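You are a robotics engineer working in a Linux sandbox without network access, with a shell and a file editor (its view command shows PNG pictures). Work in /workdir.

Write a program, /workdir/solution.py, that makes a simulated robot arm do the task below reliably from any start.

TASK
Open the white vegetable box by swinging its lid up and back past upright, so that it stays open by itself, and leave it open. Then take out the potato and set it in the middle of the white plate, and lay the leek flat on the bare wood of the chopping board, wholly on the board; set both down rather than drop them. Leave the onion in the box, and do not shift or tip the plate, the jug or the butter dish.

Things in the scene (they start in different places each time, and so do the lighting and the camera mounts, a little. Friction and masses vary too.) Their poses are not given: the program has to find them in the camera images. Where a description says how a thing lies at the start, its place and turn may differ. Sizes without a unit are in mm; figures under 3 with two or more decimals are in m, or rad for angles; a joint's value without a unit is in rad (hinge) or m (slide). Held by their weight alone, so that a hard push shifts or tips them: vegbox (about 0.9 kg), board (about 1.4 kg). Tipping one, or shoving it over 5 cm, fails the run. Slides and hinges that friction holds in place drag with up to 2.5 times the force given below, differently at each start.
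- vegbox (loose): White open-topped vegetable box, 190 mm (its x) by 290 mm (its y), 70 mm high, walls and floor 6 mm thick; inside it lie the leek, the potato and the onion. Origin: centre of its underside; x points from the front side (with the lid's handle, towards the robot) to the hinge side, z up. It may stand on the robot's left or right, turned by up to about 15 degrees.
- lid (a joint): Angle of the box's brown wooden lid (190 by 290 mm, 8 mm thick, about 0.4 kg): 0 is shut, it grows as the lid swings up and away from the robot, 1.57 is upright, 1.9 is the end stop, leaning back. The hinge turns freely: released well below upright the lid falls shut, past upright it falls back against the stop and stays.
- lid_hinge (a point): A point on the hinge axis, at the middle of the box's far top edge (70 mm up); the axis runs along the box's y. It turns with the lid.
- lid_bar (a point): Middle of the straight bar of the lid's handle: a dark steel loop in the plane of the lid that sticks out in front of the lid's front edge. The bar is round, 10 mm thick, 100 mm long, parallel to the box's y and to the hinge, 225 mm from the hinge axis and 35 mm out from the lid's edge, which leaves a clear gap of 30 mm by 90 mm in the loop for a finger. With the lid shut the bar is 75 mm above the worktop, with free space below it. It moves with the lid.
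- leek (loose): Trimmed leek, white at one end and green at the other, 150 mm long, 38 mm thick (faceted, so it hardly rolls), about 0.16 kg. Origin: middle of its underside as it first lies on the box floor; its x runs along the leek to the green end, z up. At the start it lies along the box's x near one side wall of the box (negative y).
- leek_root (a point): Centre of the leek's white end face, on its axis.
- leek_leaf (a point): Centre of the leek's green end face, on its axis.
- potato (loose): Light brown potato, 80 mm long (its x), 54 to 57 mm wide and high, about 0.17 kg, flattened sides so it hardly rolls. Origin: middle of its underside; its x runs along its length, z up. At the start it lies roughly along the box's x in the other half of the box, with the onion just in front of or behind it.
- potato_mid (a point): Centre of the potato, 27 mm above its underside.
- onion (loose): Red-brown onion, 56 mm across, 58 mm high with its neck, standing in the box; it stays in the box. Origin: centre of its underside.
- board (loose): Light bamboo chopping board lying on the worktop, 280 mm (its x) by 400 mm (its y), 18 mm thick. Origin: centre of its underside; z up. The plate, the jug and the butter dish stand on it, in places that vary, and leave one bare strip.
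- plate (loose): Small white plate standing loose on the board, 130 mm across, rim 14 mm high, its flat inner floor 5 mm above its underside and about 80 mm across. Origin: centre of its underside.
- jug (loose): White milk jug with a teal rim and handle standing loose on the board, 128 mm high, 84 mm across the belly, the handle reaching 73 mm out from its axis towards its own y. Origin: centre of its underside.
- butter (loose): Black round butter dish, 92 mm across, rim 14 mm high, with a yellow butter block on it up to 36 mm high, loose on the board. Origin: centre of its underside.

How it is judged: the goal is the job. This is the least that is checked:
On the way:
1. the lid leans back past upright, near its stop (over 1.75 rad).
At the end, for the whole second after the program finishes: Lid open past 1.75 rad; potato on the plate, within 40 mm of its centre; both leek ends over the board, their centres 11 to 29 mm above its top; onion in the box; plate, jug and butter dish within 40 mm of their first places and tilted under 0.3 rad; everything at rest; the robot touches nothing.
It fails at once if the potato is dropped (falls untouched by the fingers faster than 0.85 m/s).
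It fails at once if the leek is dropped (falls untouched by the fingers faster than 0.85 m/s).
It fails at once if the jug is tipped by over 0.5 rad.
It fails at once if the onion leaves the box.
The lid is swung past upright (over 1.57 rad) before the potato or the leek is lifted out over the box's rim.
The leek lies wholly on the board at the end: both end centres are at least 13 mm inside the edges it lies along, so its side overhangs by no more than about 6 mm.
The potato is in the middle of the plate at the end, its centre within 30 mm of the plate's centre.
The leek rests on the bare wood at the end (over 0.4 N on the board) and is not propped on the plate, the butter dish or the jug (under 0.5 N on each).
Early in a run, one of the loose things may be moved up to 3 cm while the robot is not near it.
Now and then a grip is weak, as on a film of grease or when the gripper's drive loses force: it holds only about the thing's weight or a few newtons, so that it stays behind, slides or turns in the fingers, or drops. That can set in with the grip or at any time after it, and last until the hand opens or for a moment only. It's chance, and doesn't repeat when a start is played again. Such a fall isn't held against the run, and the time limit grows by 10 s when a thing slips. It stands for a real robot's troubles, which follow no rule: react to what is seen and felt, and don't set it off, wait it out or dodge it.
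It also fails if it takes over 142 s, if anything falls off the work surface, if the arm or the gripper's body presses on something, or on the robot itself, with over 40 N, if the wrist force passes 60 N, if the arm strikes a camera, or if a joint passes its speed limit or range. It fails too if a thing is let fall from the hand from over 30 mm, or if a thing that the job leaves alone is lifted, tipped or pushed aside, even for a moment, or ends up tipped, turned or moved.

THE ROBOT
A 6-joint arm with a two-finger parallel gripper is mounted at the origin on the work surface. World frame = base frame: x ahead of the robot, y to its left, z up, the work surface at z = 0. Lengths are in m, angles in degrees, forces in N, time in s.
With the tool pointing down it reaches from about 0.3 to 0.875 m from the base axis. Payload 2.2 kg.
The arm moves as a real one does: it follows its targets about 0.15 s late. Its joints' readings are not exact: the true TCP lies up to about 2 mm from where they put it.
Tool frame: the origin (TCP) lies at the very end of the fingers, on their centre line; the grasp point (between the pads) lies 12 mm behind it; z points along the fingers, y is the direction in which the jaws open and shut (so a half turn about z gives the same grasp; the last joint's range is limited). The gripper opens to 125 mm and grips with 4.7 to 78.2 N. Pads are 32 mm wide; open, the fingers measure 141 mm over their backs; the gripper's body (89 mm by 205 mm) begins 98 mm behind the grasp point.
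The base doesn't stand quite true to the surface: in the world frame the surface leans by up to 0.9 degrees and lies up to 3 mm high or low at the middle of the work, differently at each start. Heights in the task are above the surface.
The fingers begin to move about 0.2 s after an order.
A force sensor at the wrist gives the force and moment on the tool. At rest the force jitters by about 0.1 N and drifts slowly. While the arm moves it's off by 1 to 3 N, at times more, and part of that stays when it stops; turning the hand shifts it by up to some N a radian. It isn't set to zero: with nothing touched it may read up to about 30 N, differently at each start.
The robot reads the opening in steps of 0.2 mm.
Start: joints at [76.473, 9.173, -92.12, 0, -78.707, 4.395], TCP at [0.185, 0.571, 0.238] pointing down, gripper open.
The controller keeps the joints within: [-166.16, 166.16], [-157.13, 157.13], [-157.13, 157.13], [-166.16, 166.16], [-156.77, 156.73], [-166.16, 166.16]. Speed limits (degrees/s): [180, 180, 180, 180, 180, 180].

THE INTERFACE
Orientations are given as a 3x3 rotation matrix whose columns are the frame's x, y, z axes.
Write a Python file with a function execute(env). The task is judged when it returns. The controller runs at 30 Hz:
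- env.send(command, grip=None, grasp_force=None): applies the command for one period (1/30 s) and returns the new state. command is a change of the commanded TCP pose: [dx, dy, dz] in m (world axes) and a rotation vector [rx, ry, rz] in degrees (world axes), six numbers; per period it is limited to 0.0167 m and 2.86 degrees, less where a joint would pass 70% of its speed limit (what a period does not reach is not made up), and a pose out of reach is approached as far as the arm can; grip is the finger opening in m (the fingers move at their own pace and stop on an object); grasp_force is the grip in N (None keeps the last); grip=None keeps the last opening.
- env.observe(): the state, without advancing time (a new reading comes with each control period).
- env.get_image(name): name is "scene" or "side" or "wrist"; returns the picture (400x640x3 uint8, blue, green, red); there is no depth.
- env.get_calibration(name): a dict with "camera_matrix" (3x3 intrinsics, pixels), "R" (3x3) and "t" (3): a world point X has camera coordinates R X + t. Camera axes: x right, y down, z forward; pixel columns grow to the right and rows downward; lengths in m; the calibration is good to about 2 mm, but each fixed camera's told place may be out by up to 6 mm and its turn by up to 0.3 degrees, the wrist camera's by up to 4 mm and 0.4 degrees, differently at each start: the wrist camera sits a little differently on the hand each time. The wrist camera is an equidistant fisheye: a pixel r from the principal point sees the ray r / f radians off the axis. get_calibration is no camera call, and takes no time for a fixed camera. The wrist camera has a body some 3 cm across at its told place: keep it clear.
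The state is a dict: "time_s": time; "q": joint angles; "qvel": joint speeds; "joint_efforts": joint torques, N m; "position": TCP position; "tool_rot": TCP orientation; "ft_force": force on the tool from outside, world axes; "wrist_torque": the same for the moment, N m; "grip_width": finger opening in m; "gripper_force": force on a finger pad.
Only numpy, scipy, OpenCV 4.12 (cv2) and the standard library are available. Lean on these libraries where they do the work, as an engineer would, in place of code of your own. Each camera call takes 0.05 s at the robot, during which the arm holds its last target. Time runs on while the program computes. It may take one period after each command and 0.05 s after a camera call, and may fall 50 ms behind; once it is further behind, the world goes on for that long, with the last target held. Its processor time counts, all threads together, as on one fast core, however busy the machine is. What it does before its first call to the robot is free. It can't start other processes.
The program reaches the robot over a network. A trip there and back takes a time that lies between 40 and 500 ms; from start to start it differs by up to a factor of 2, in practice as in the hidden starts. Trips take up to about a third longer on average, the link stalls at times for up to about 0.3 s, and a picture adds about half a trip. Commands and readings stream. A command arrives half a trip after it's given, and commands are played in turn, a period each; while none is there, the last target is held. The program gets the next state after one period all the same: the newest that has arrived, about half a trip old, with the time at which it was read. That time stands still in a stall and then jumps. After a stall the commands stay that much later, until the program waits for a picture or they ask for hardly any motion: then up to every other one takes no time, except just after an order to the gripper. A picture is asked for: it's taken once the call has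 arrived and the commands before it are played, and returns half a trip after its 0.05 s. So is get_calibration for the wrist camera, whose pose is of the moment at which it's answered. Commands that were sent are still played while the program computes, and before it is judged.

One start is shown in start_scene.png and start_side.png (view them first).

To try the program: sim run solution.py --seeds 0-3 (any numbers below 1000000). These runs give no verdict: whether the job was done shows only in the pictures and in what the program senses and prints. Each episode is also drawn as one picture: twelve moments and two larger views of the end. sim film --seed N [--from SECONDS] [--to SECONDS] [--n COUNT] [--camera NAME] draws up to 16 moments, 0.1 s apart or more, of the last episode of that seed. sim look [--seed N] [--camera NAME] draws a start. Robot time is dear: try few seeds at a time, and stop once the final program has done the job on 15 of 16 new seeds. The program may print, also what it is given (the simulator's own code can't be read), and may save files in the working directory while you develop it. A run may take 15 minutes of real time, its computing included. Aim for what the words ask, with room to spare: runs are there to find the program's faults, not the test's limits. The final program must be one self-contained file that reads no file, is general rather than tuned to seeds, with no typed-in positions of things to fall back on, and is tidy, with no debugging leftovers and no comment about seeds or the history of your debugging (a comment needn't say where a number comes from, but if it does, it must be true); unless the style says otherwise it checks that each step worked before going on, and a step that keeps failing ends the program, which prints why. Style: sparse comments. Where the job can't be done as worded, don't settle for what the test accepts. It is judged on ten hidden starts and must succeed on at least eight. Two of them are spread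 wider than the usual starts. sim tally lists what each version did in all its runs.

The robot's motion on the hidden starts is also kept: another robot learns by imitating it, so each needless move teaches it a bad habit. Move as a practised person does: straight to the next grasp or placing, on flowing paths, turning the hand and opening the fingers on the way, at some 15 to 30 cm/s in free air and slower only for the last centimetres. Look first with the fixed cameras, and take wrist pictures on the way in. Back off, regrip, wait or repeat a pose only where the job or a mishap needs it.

View /workdir/start_scene.png

View /workdir/start_side.png

```bash
cd /workdir; ls -la; sim --help; sim run --help; sim film --help; sim look --help; nproc; python3 -c "import matplotlib; print('mpl')"
```

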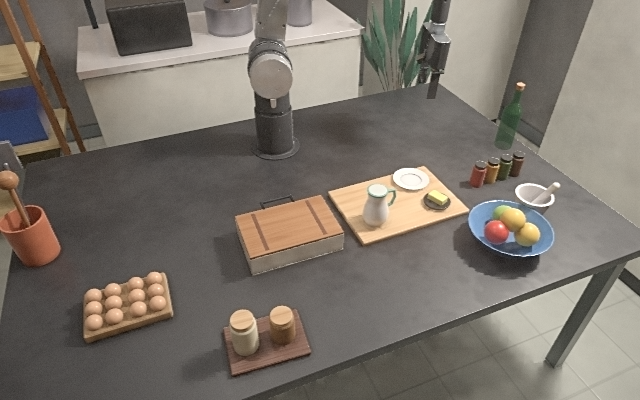

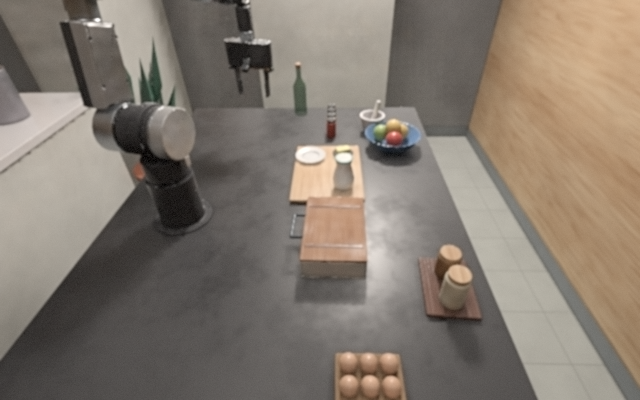

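```text
total 668
drwxr-xr-x  3 agent agent   4096 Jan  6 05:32 .
drwxr-xr-x 23 root  root    4096 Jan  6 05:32 ..
drwxr-xr-x  2 agent agent   4096 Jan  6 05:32 pics
-rw-r--r--  1 agent agent 361781 Jan  1  1970 start_scene.png
-rw-r--r--  1 agent agent 306515 Jan  1  1970 start_side.png
usage: sim [-h] {run,look,film,tally} ...

positional arguments:
  {run,look,film,tally}

options:
  -h, --help            show this help message and exit
usage: sim run [-h] [--seeds SEEDS] [--film] program

positional arguments:
  program

options:
  -h, --help     show this help message and exit
  --seeds SEEDS
  --film
usage: sim film [-h] [--seed SEED] [--from START] [--to STOP] [--n N]
                [--camera CAMERA]

options:
  -h, --help       show this help message and exit
  --seed SEED
  --from START
  --to STOP
  --n N
  --camera CAMERA
usage: sim look [-h] [--seed SEED] [--camera CAMERA]

options:
  -h, --help       show this help message and exit
  --seed SEED
  --camera CAMERA
4
Traceback (most recent call last):
  File "<string>", line 1, in <module>
    import matplotlib; print('mpl')
    ^^^^^^^^^^^^^^^^^
ModuleNotFoundError: No module named 'matplotlib'
```

```bash
cd /workdir; for s in 0 1 2 3; do sim look --seed $s; done; sim look --seed 0 --camera wrist; ls pics; sim tally
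```

```text
picture: /workdir/pics/look_1.png
picture: /workdir/pics/look_2.png
picture: /workdir/pics/look_3.png
picture: /workdir/pics/look_4.png
picture: /workdir/pics/look_5.png
look_1.png
look_2.png
look_3.png
look_4.png
look_5.png
no runs yet
```

View /workdir/pics/look_1.png

View /workdir/pics/look_2.png

View /workdir/pics/look_5.png

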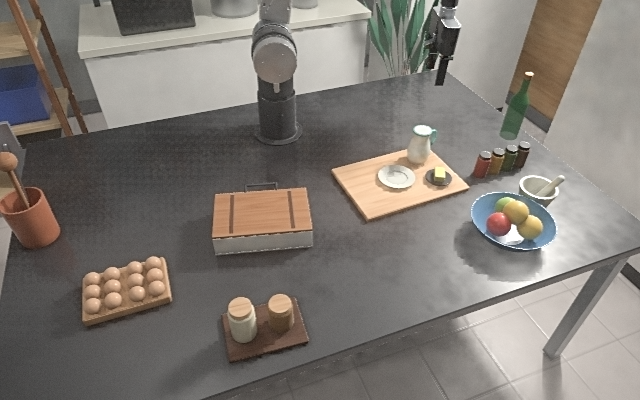

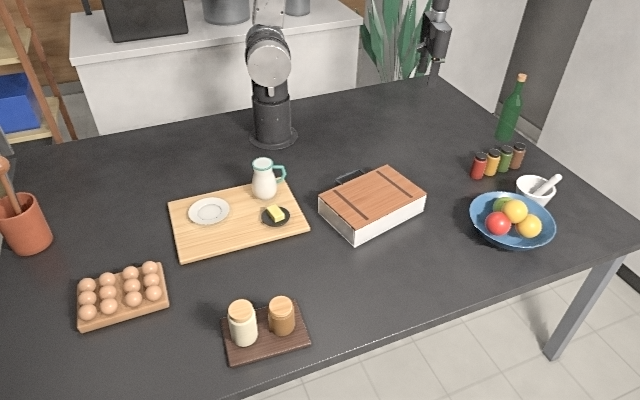

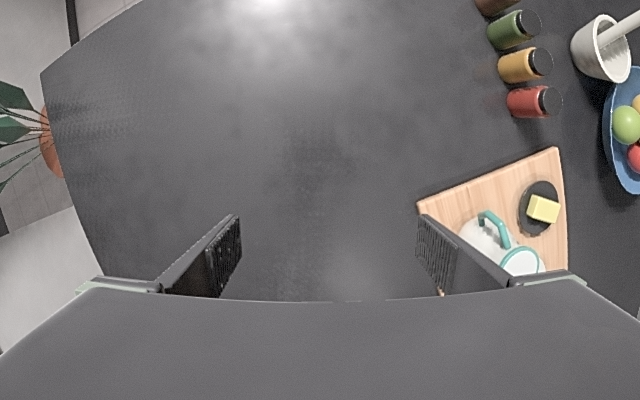

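```bash
cd /workdir; mkdir -p data; cat > grab.py <<'E'
import numpy as np, pickle, time, os, glob
def execute(env):
    d={}
    s=env.observe(); d['state']=s
    for n in ('scene','side','wrist'):
        d[n]=env.get_image(n); d[n+'_cal']=env.get_calibration(n); print(n, env.observe()['time_s'])
    k=len(glob.glob('/workdir/data/g*.pkl'))
    pickle.dump(d,open('/workdir/data/g%03d_%d.pkl'%(k,os.getpid()),'wb'))
    np.set_printoptions(precision=4,suppress=True)
    if k<2:
        print(s)
        for n in ('scene','side','wrist'): print(d[n+'_cal'])
E
time sim run grab.py --seeds 0-1; ls data pics
```

```text
seed 0: ran (3.66 s)
  peaks (forces smoothed over 0.04 s; joint_speed as a share of its limit): {'wrist_N': 0.15, 'joint_speed': 0.0}
  printed:
    scene 0.4333
    side 1.0583
    wrist 2.1583
    {'time_s': 0.0, 'q': array([ 76.475 ,   9.1736, -92.1235,   0.1423, -78.7063,   4.3919]), 'qvel': array([ 0.0883, -0.0551, -0.1166, -0.0398, -0.0498, -0.0063]), 'joint_efforts': array([ -0.0023, -44.3863,  33.8797,  -1.8603,  -0.0197,   0.0076]), 'position': array([0.1836, 0.5711, 0.2383]), 'tool_rot': array([[ 0.3081,  0.9514, -0.0024],
           [ 0.9514, -0.3081,  0.0005],
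           [-0.0002, -0.0024, -1.    ]]), 'ft_force': array([  3.7797,   7.3101, -12.2474]), 'wrist_torque': array([ 0.1837, -0.2301, -0.0797]), 'gripper_force': 0.0, 'grip_width': 0.12509499999999998}
    {'camera_matrix': array([[450.931 ,   0.    , 314.7246],
           [  0.    , 450.931 , 196.4644],
           [  0.    ,   0.    ,   1.    ]]), 'R': array([[ 0.3533,  0.9354,  0.0121],
           [ 0.6194, -0.2242, -0.7524],
           [-0.7011,  0.2733, -0.6586]]), 't': array([-0.1529, -0.2511,  1.8426])}
    {'camera_matrix': array([[344.1172,   0.    , 324.8788],
           [  0.    , 344.1172, 200.0506],
           [  0.    ,   0.    ,   1.    ]]), 'R': array([[ 0.9982,  0.0602,  0.007 ],
           [ 0.0435, -0.6319, -0.7738],
           [-0.0422,  0.7727, -0.6334]]), 't': array([-0.4978,  0.0139,  1.2338])}
    {'camera_matrix': array([[309.7069,   0.    , 317.6207],
           [  0.    , 309.7069, 198.1451],
           [  0.    ,   0.    ,   1.    ]]), 'R': array([[ 0.9515, -0.3077, -0.0031],
           [-0.2996, -0.9285,  0.2193],
           [-0.0704, -0.2077, -0.9757]]), 't': array([0.0082, 0.5576, 0.5788])}
seed 1: ran (3.59 s)
  peaks (forces smoothed over 0.04 s; joint_speed as a share of its limit): {'wrist_N': 0.82, 'joint_speed': 0.0}
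  printed:
    scene 0.4083
    side 1.075
    wrist 2.125
    {'time_s': 0.0, 'q': array([ 76.4855,   9.5265, -92.6906,   0.1409, -78.6913,   4.3951]), 'qvel': array([-0.0552,  0.4157, -0.7107,  0.116 ,  0.0183,  0.0944]), 'joint_efforts': array([ -0.5018, -39.5713,  29.9748,  -1.8933,  -0.0987,   0.0174]), 'position': array([0.1823, 0.5657, 0.2294]), 'tool_rot': array([[ 0.3079,  0.9514, -0.006 ],
           [ 0.9513, -0.308 , -0.0149],
           [-0.016 , -0.0012, -0.9999]]), 'ft_force': array([ 1.1012, -6.9365, -3.1573]), 'wrist_torque': array([-0.0717,  0.0298, -0.0769]), 'gripper_force': 0.0, 'grip_width': 0.12509499999999998}
    {'camera_matrix': array([[450.931 ,   0.    , 314.7246],
           [  0.    , 450.931 , 196.4644],
           [  0.    ,   0.    ,   1.    ]]), 'R': array([[ 0.3734,  0.9277,  0.0025],
           [ 0.5913, -0.2359, -0.7712],
           [-0.7148,  0.2895, -0.6366]]), 't': array([-0.1707, -0.2446,  1.8295])}
    {'camera_matrix': array([[344.1172,   0.    , 324.8788],
           [  0.    , 344.1172, 200.0506],
           [  0.    ,   0.    ,   1.    ]]), 'R': array([[ 0.9987,  0.0374, -0.0344],
           [-0.0019, -0.6504, -0.7596],
           [-0.0508,  0.7587, -0.6495]]), 't': array([-0.4957,  0.0391,  1.2349])}
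    {'camera_matrix': array([[309.7069,   0.    , 317.6207],
           [  0.    , 309.7069, 198.1451],
           [  0.    ,   0.    ,   1.    ]]), 'R': array([[ 0.9515, -0.3077, -0.0019],
           [-0.2986, -0.925 ,  0.2351],
           [-0.0741, -0.2232, -0.972 ]]), 't': array([0.0075, 0.5482, 0.5772])}
2 run
data:
g000_1110.pkl
g001_1111.pkl

pics:
look_1.png
look_2.png
look_3.png
look_4.png
look_5.png

real	0m5.259s
user	0m0.036s
sys	0m0.004s
```

```bash
cd /workdir; cat > grab.py <<'E'
import numpy as np, pickle, time, os, glob
def execute(env):
    d={}
    s=env.observe(); d['state']=s
    for n in ('scene','side'):
        d[n]=env.get_image(n); d[n+'_cal']=env.get_calibration(n)
    s2=env.observe()
    pickle.dump(d,open('/workdir/data/g%03d_%d.pkl'%(len(glob.glob('/workdir/data/g*.pkl')),os.getpid()),'wb'))
    np.set_printoptions(precision=4,suppress=True)
    print(s['position'],s2['position'],s2['time_s'])
E
sim run grab.py --seeds 2-17 | grep -v -e peaks -e printed; ls data
cat > mont.py <<'E'
import pickle,glob,cv2,numpy as np
fs=sorted(glob.glob('data/g*.pkl'))
ds=[pickle.load(open(f,'rb')) for f in fs]
for n,sl in (('scene',np.s_[100:310,130:550]),('side',np.s_[100:310,190:490])):
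    ims=[cv2.resize(d[n][sl],None,fx=1.2,fy=1.2) for d in ds]
    for i,im in enumerate(ims): cv2.putText(im,str(i),(5,20),0,.7,(0,255,255),2)
    c=3 if n=='scene' else 5
    while len(ims)%c: ims.append(ims[0]*0)
    cv2.imwrite('m_%s.png'%n,np.vstack([np.hstack(ims[i:i+c]) for i in range(0,len(ims),c)]))
E
python3 mont.py
```

View /workdir/m_scene.png

View /workdir/m_side.png

```text
seed 2: ran (2.28 s)
    [0.1825 0.5662 0.2329] [0.1825 0.5662 0.2329] 0.825
seed 3: ran (2.73 s)
    [0.1836 0.5704 0.2344] [0.1837 0.5704 0.2345] 1.225
seed 4: ran (2.59 s)
    [0.1824 0.5662 0.2328] [0.1824 0.5662 0.2329] 1.1
seed 5: ran (2.58 s)
    [0.1835 0.5704 0.2344] [0.1835 0.5705 0.2345] 1.1083
seed 6: ran (2.17 s)
    [0.1824 0.5662 0.2329] [0.1824 0.5662 0.2328] 0.7333
seed 7: ran (2.69 s)
    [0.1825 0.5657 0.2294] [0.1825 0.5655 0.2291] 1.1917
seed 8: ran (2.85 s)
    [0.1824 0.5662 0.2328] [0.1825 0.5661 0.2328] 1.35
seed 9: ran (2.48 s)
    [0.1822 0.5656 0.2294] [0.1822 0.5654 0.2291] 1.0167
seed 10: ran (2.58 s)
    [0.1823 0.5657 0.2294] [0.1823 0.5655 0.2291] 1.0583
seed 11: ran (2.67 s)
    [0.1824 0.5657 0.2294] [0.1824 0.5655 0.2292] 1.175
seed 12: ran (2.83 s)
    [0.1825 0.5657 0.2294] [0.1825 0.5655 0.2292] 1.2667
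seed 13: ran (2.38 s)
    [0.1824 0.5662 0.2329] [0.1825 0.5662 0.2329] 0.9083
seed 14: ran (2.34 s)
    [0.1826 0.5661 0.2328] [0.1826 0.5661 0.2329] 0.9
seed 15: ran (2.64 s)
    [0.1835 0.5704 0.2344] [0.1836 0.5704 0.2345] 1.1667
seed 16: ran (2.71 s)
    [0.1835 0.5704 0.2345] [0.1835 0.5704 0.2345] 1.175
seed 17: ran (2.73 s)
    [0.1824 0.5657 0.2294] [0.1824 0.5655 0.2291] 1.2167
16 run
g000_1110.pkl
g001_1111.pkl
g002_1403.pkl
g003_1400.pkl
g004_1406.pkl
g005_1405.pkl
g006_1737.pkl
g007_1740.pkl
g008_1746.pkl
g009_1743.pkl
g010_1987.pkl
g011_1990.pkl
g012_2079.pkl
g013_2120.pkl
g014_2286.pkl
g015_2348.pkl
g016_2416.pkl
g017_2457.pkl
```

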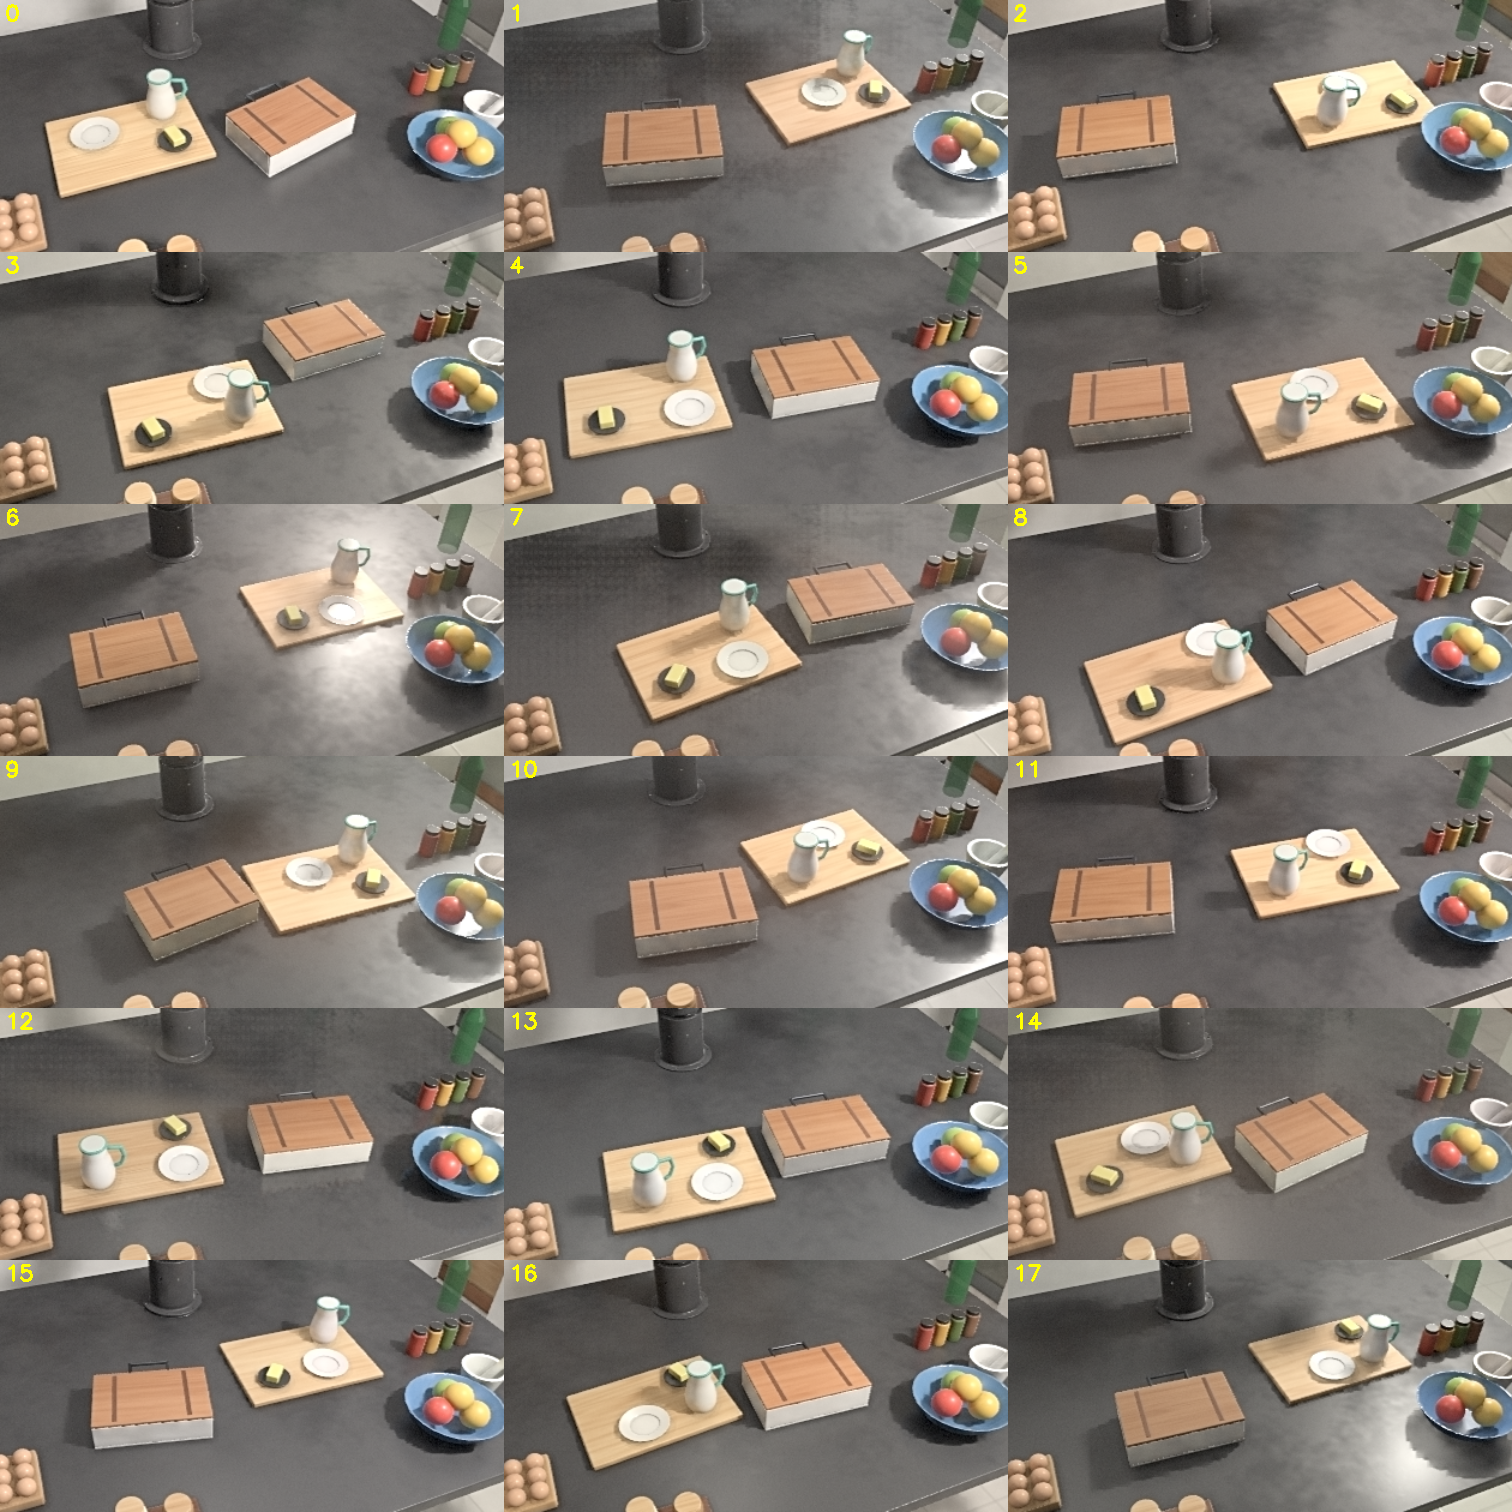

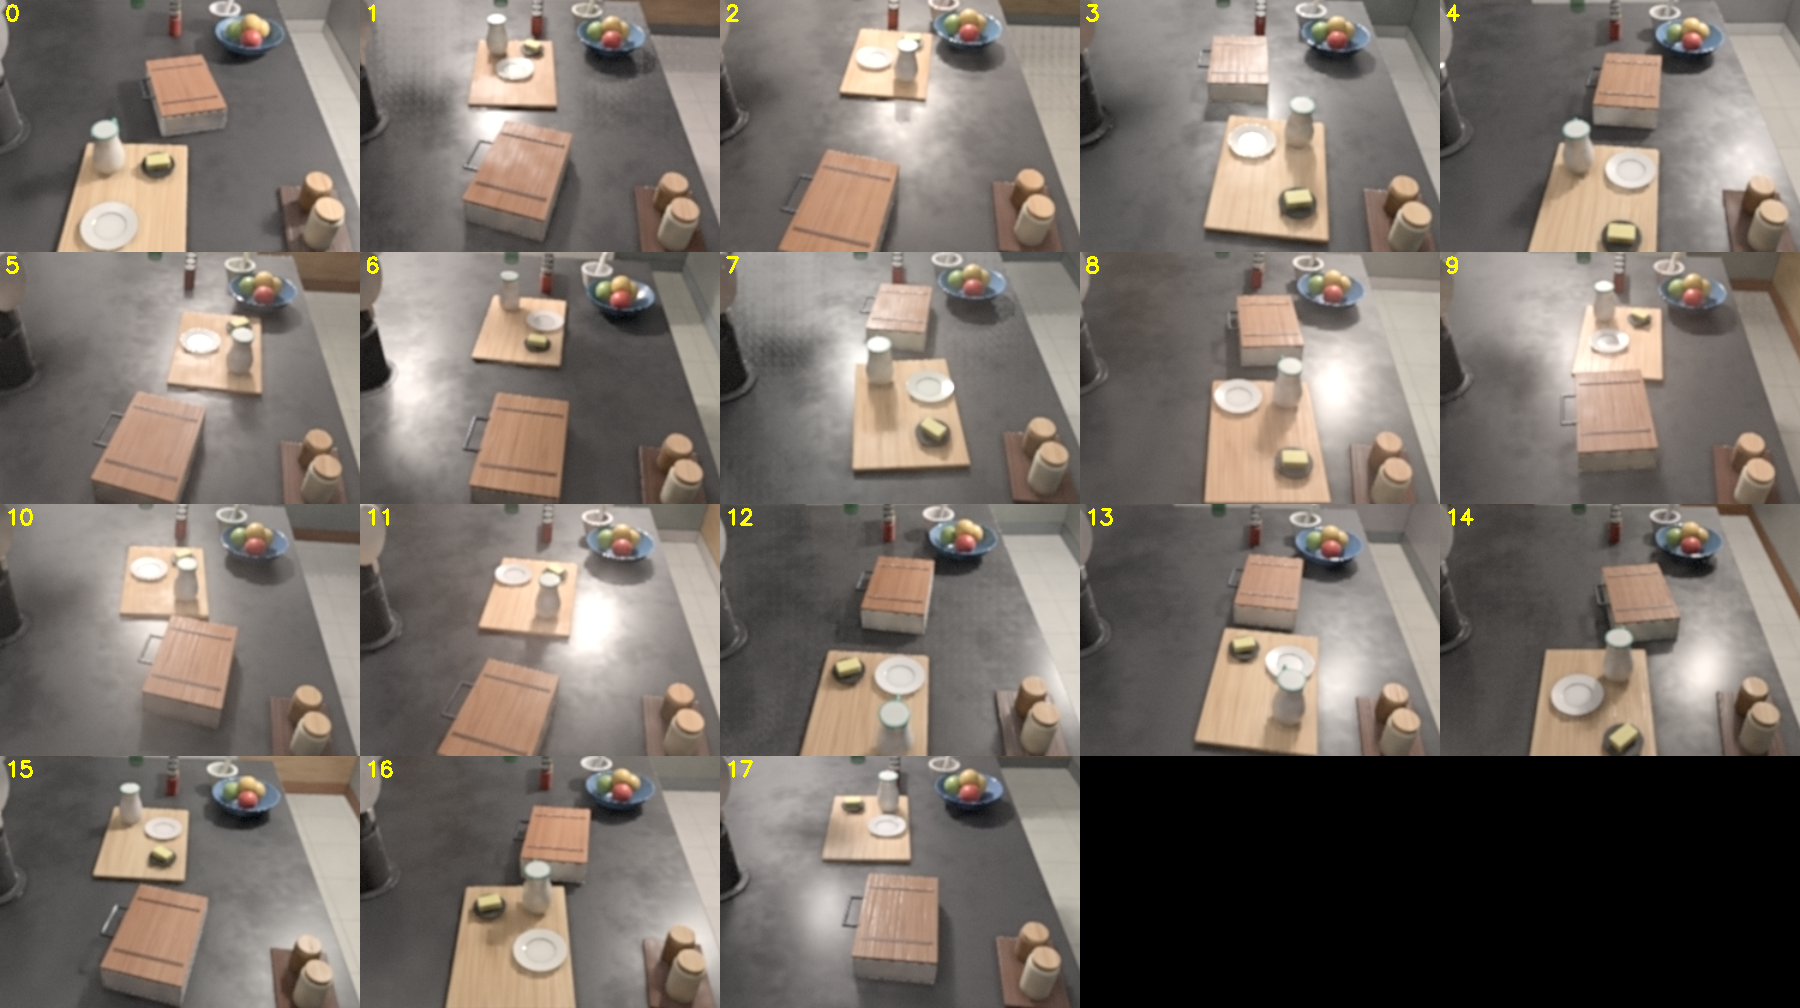

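```bash
cd /workdir; cat > v0.py <<'E'
import pickle,glob,cv2,numpy as np
fs=sorted(glob.glob('data/g*.pkl'))
ds=[pickle.load(open(f,'rb')) for f in fs]
def rect(d,n,z,res=.003):
    c=d[n+'_cal'];xs=np.arange(.2,1.0,res);ys=np.arange(-.65,.75,res)
    X,Y=np.meshgrid(xs,ys,indexing='ij');P=np.stack([X,Y,X*0+z],-1)@c['R'].T+c['t']
    uv=P@c['camera_matrix'].T;uv=(uv[...,:2]/uv[...,2:]).astype('f4')
    return cv2.remap(d[n],uv[...,0],uv[...,1],1)
rows=[]
for i in (0,3,6,9,14,17):
    r=[]
    for n in ('scene','side'):
        im=rect(ds[i],n,.018);f=im.astype('f4')
        w=(f[...,2]-f[...,0])/(f.sum(-1)/3+20)
        r+=[im,cv2.cvtColor(np.clip(w*400,0,255).astype('u1'),8)]
    rows.append(np.hstack(r))
cv2.imwrite('t.png',np.vstack(rows))
cv2.imwrite('t2.png',np.vstack([np.hstack([cv2.resize(ds[i]['scene'][120:270,y:y+200],None,fx=4,fy=4,interpolation=cv2.INTER_CUBIC) for y in (150,330)]) for i in (4,6)]))
E
python3 v0.py
```

View /workdir/t.png

View /workdir/t2.png

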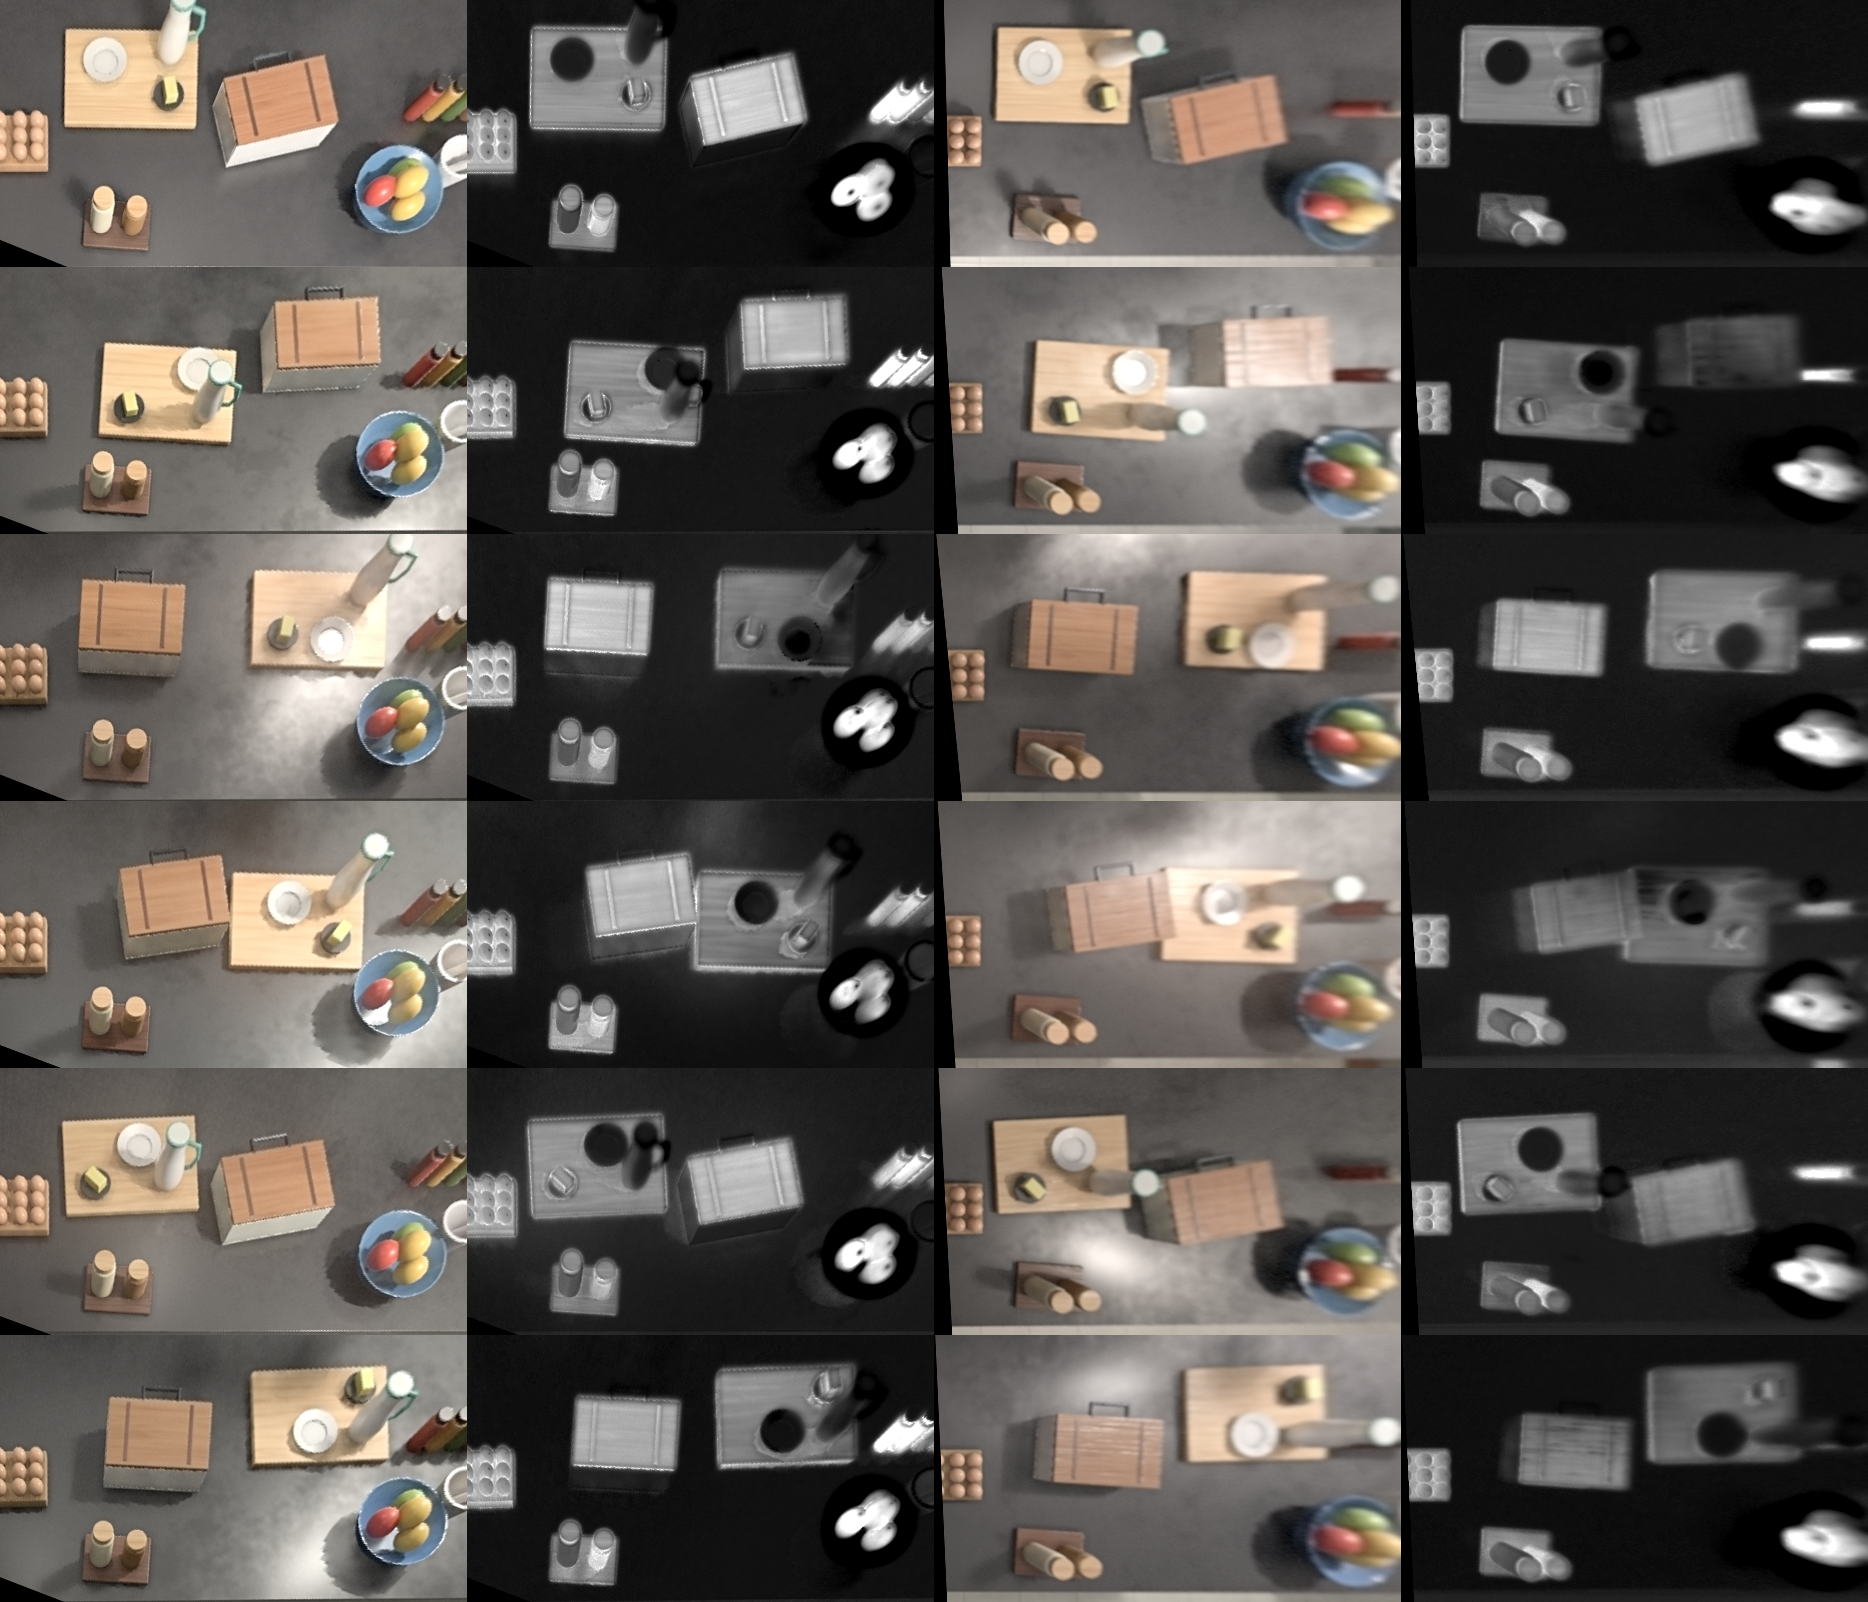

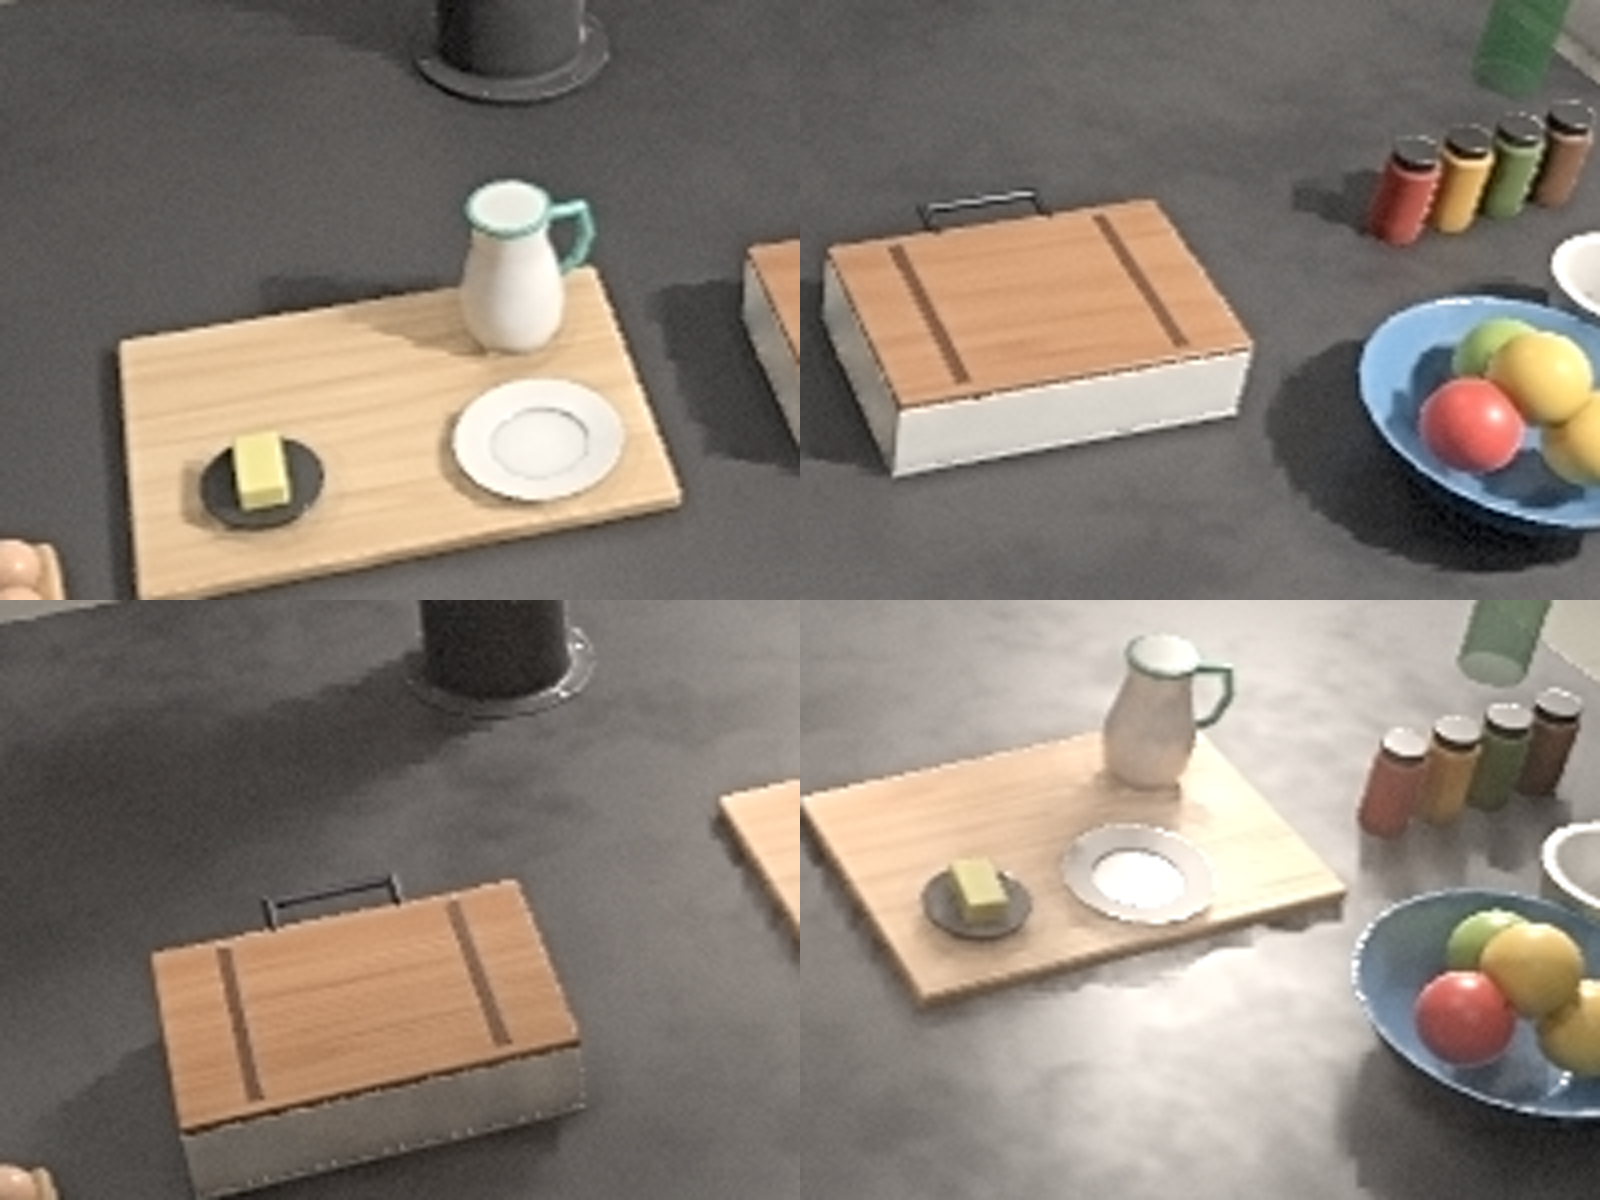

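```bash
cd /workdir; cat > core.py <<'E'
import cv2
import numpy as np
from scipy.optimize import least_squares
from scipy.spatial.transform import Rotation

cv2.setNumThreads(1)
LID_TOP=0.078; BOARD_TOP=0.018
BOX=np.array([.095,.145]); BOARD=np.array([.14,.2])

def rot_z(a):
    c,s=np.cos(a),np.sin(a)
    return np.array([[c,-s,0],[s,c,0],[0,0,1.]])

def place(pose,local):
    return np.asarray(local,float)@rot_z(pose[3]).T+pose[:3]

class View:
    def __init__(s,image,K,R,t,fisheye=False):
        s.image,s.K,s.R,s.t,s.fisheye=image,K,R,t,fisheye
        s.eye=-R.T@t
        s.f=image.astype(np.float32)
        s.warm=(s.f[...,2]-s.f[...,0])/(s.f.sum(-1)/3+20)
    def project(s,P):
        c=P@s.R.T+s.t
        if s.fisheye:
            r=np.hypot(c[...,0],c[...,1])+1e-9
            k=np.arctan2(r,c[...,2])/r
        else: k=1/c[...,2]
        return c[...,:2]*k[...,None]*s.K[0,0]+s.K[:2,2]
    def sample(s,layer,uv):
        uv=uv.astype(np.float32)
        return cv2.remap(layer,uv[...,0],uv[...,1],cv2.INTER_LINEAR)

def grid(lo,hi,res,z):
    X,Y=np.meshgrid(np.arange(lo[0],hi[0],res),np.arange(lo[1],hi[1],res),indexing='ij')
    return np.stack([X,Y,np.full_like(X,z)],-1)

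def find_slab(views,half,z):
    res=.005
    G=grid((.1,-.75),(1.,.75),res,z)
    m=sum(np.clip(v.sample(v.warm,v.project(G))/.3,0,1) for v in views)/len(views)
    n=int(np.hypot(*half)/res)+6
    a=np.arange(-n,n+1)*res
    T=np.stack(np.meshgrid(a,a,indexing='ij'),-1)
    best=(-1,)
    for yaw in np.radians(np.arange(-32,33,4)):
        d=(np.abs(T@rot_z(yaw)[:2,:2])-half).max(-1)
        i,o=(d<0)&(d>-.02),(d>0)&(d<.02)
        sc=cv2.filter2D(m,-1,(i/i.sum()-o/o.sum()).astype('f4'),borderType=cv2.BORDER_CONSTANT)
        k=np.unravel_index(sc.argmax(),sc.shape)
        if sc[k]>best[0]: best=(sc[k],np.array([*G[k][:2],0,yaw]))
    return best
E
cat > v1.py <<'E'
from core import *
import pickle,glob,time
np.set_printoptions(precision=3,suppress=True)
for i,f in enumerate(sorted(glob.glob('data/g*.pkl'))):
    d=pickle.load(open(f,'rb'))
    vs=[View(d[n],d[n+'_cal']['camera_matrix'],d[n+'_cal']['R'],d[n+'_cal']['t']) for n in ('scene','side')]
    t=time.time()
    print(i,*find_slab(vs,BOX,LID_TOP),*find_slab(vs,BOARD,BOARD_TOP),round(time.time()-t,3))
d=pickle.load(open(sorted(glob.glob('data/g*.pkl'))[0],'rb'))
cv2.imwrite('t.png',cv2.resize(d['wrist'][190:320,60:600],None,fx=3.3,fy=3.3,interpolation=cv2.INTER_CUBIC))
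for f in sorted(glob.glob('data/g*.pkl'))[:2]:
    d=pickle.load(open(f,'rb'));c=d['wrist_cal'];s=d['state']
    print(s['tool_rot'].T@(-c['R'].T@c['t']-s['position']), Rotation.from_matrix(s['tool_rot'].T@c['R'].T).as_euler('xyz',degrees=True))
E
python3 v1.py
```

View /workdir/t.png

```text
0 0.4566146 [0.555 0.16  0.    0.209] 0.4946216 [ 0.42  -0.265  0.     0.   ] 0.183
1 0.44563714 [ 0.51  -0.21   0.    -0.279] 0.39212325 [0.455 0.29  0.    0.   ] 0.175
2 0.48019245 [ 0.44  -0.33   0.    -0.209] 0.3589509 [0.515 0.32  0.    0.   ] 0.174
3 0.32143557 [0.46  0.285 0.    0.   ] 0.4569574 [ 0.57  -0.155  0.     0.   ] 0.172
4 0.41962913 [ 0.565  0.195  0.    -0.14 ] 0.4012352 [ 0.49  -0.255  0.     0.   ] 0.177
5 0.3745504 [ 0.475 -0.285  0.    -0.209] 0.32900897 [0.635 0.17  0.    0.   ] 0.139
6 0.42811295 [ 0.51  -0.265  0.     0.   ] 0.37238213 [0.47 0.29 0.   0.  ] 0.148
7 0.28094536 [ 0.53  0.31  0.   -0.14] 0.39597854 [ 0.545 -0.125  0.     0.   ] 0.175
8 0.3722531 [0.565 0.25  0.    0.14 ] 0.3246439 [ 0.57 -0.19  0.    0.07] 0.173
9 0.3052346 [ 0.54  -0.155  0.     0.14 ] 0.20056485 [0.545 0.23  0.    0.   ] 0.175
10 0.37434176 [ 0.595 -0.14   0.    -0.14 ] 0.2729445 [0.485 0.285 0.    0.   ] 0.171
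11 0.3868863 [ 0.45  -0.33   0.    -0.279] 0.31414178 [0.48 0.2  0.   0.  ] 0.175
12 0.3722758 [ 0.555  0.19   0.    -0.209] 0.41645646 [ 0.48 -0.27  0.    0.  ] 0.176
13 0.43353203 [ 0.575  0.225  0.    -0.14 ] 0.43824315 [ 0.555 -0.175  0.    -0.07 ] 0.177
14 0.3907104 [0.595 0.14  0.    0.209] 0.39989614 [ 0.485 -0.27   0.     0.   ] 0.164
15 0.53616273 [ 0.51  -0.215  0.    -0.209] 0.3868732 [0.435 0.235 0.    0.   ] 0.155
16 0.38507882 [ 0.575  0.18   0.    -0.07 ] 0.38061285 [ 0.47 -0.23  0.    0.  ] 0.133
17 0.5291062 [ 0.55 -0.19  0.    0.  ] 0.41465712 [0.445 0.29  0.    0.   ] 0.137
[ 0.071 -0.006 -0.204] [-12.683  -0.04   89.978]
[ 0.071 -0.006 -0.204] [-12.653  -0.039  89.978]
```

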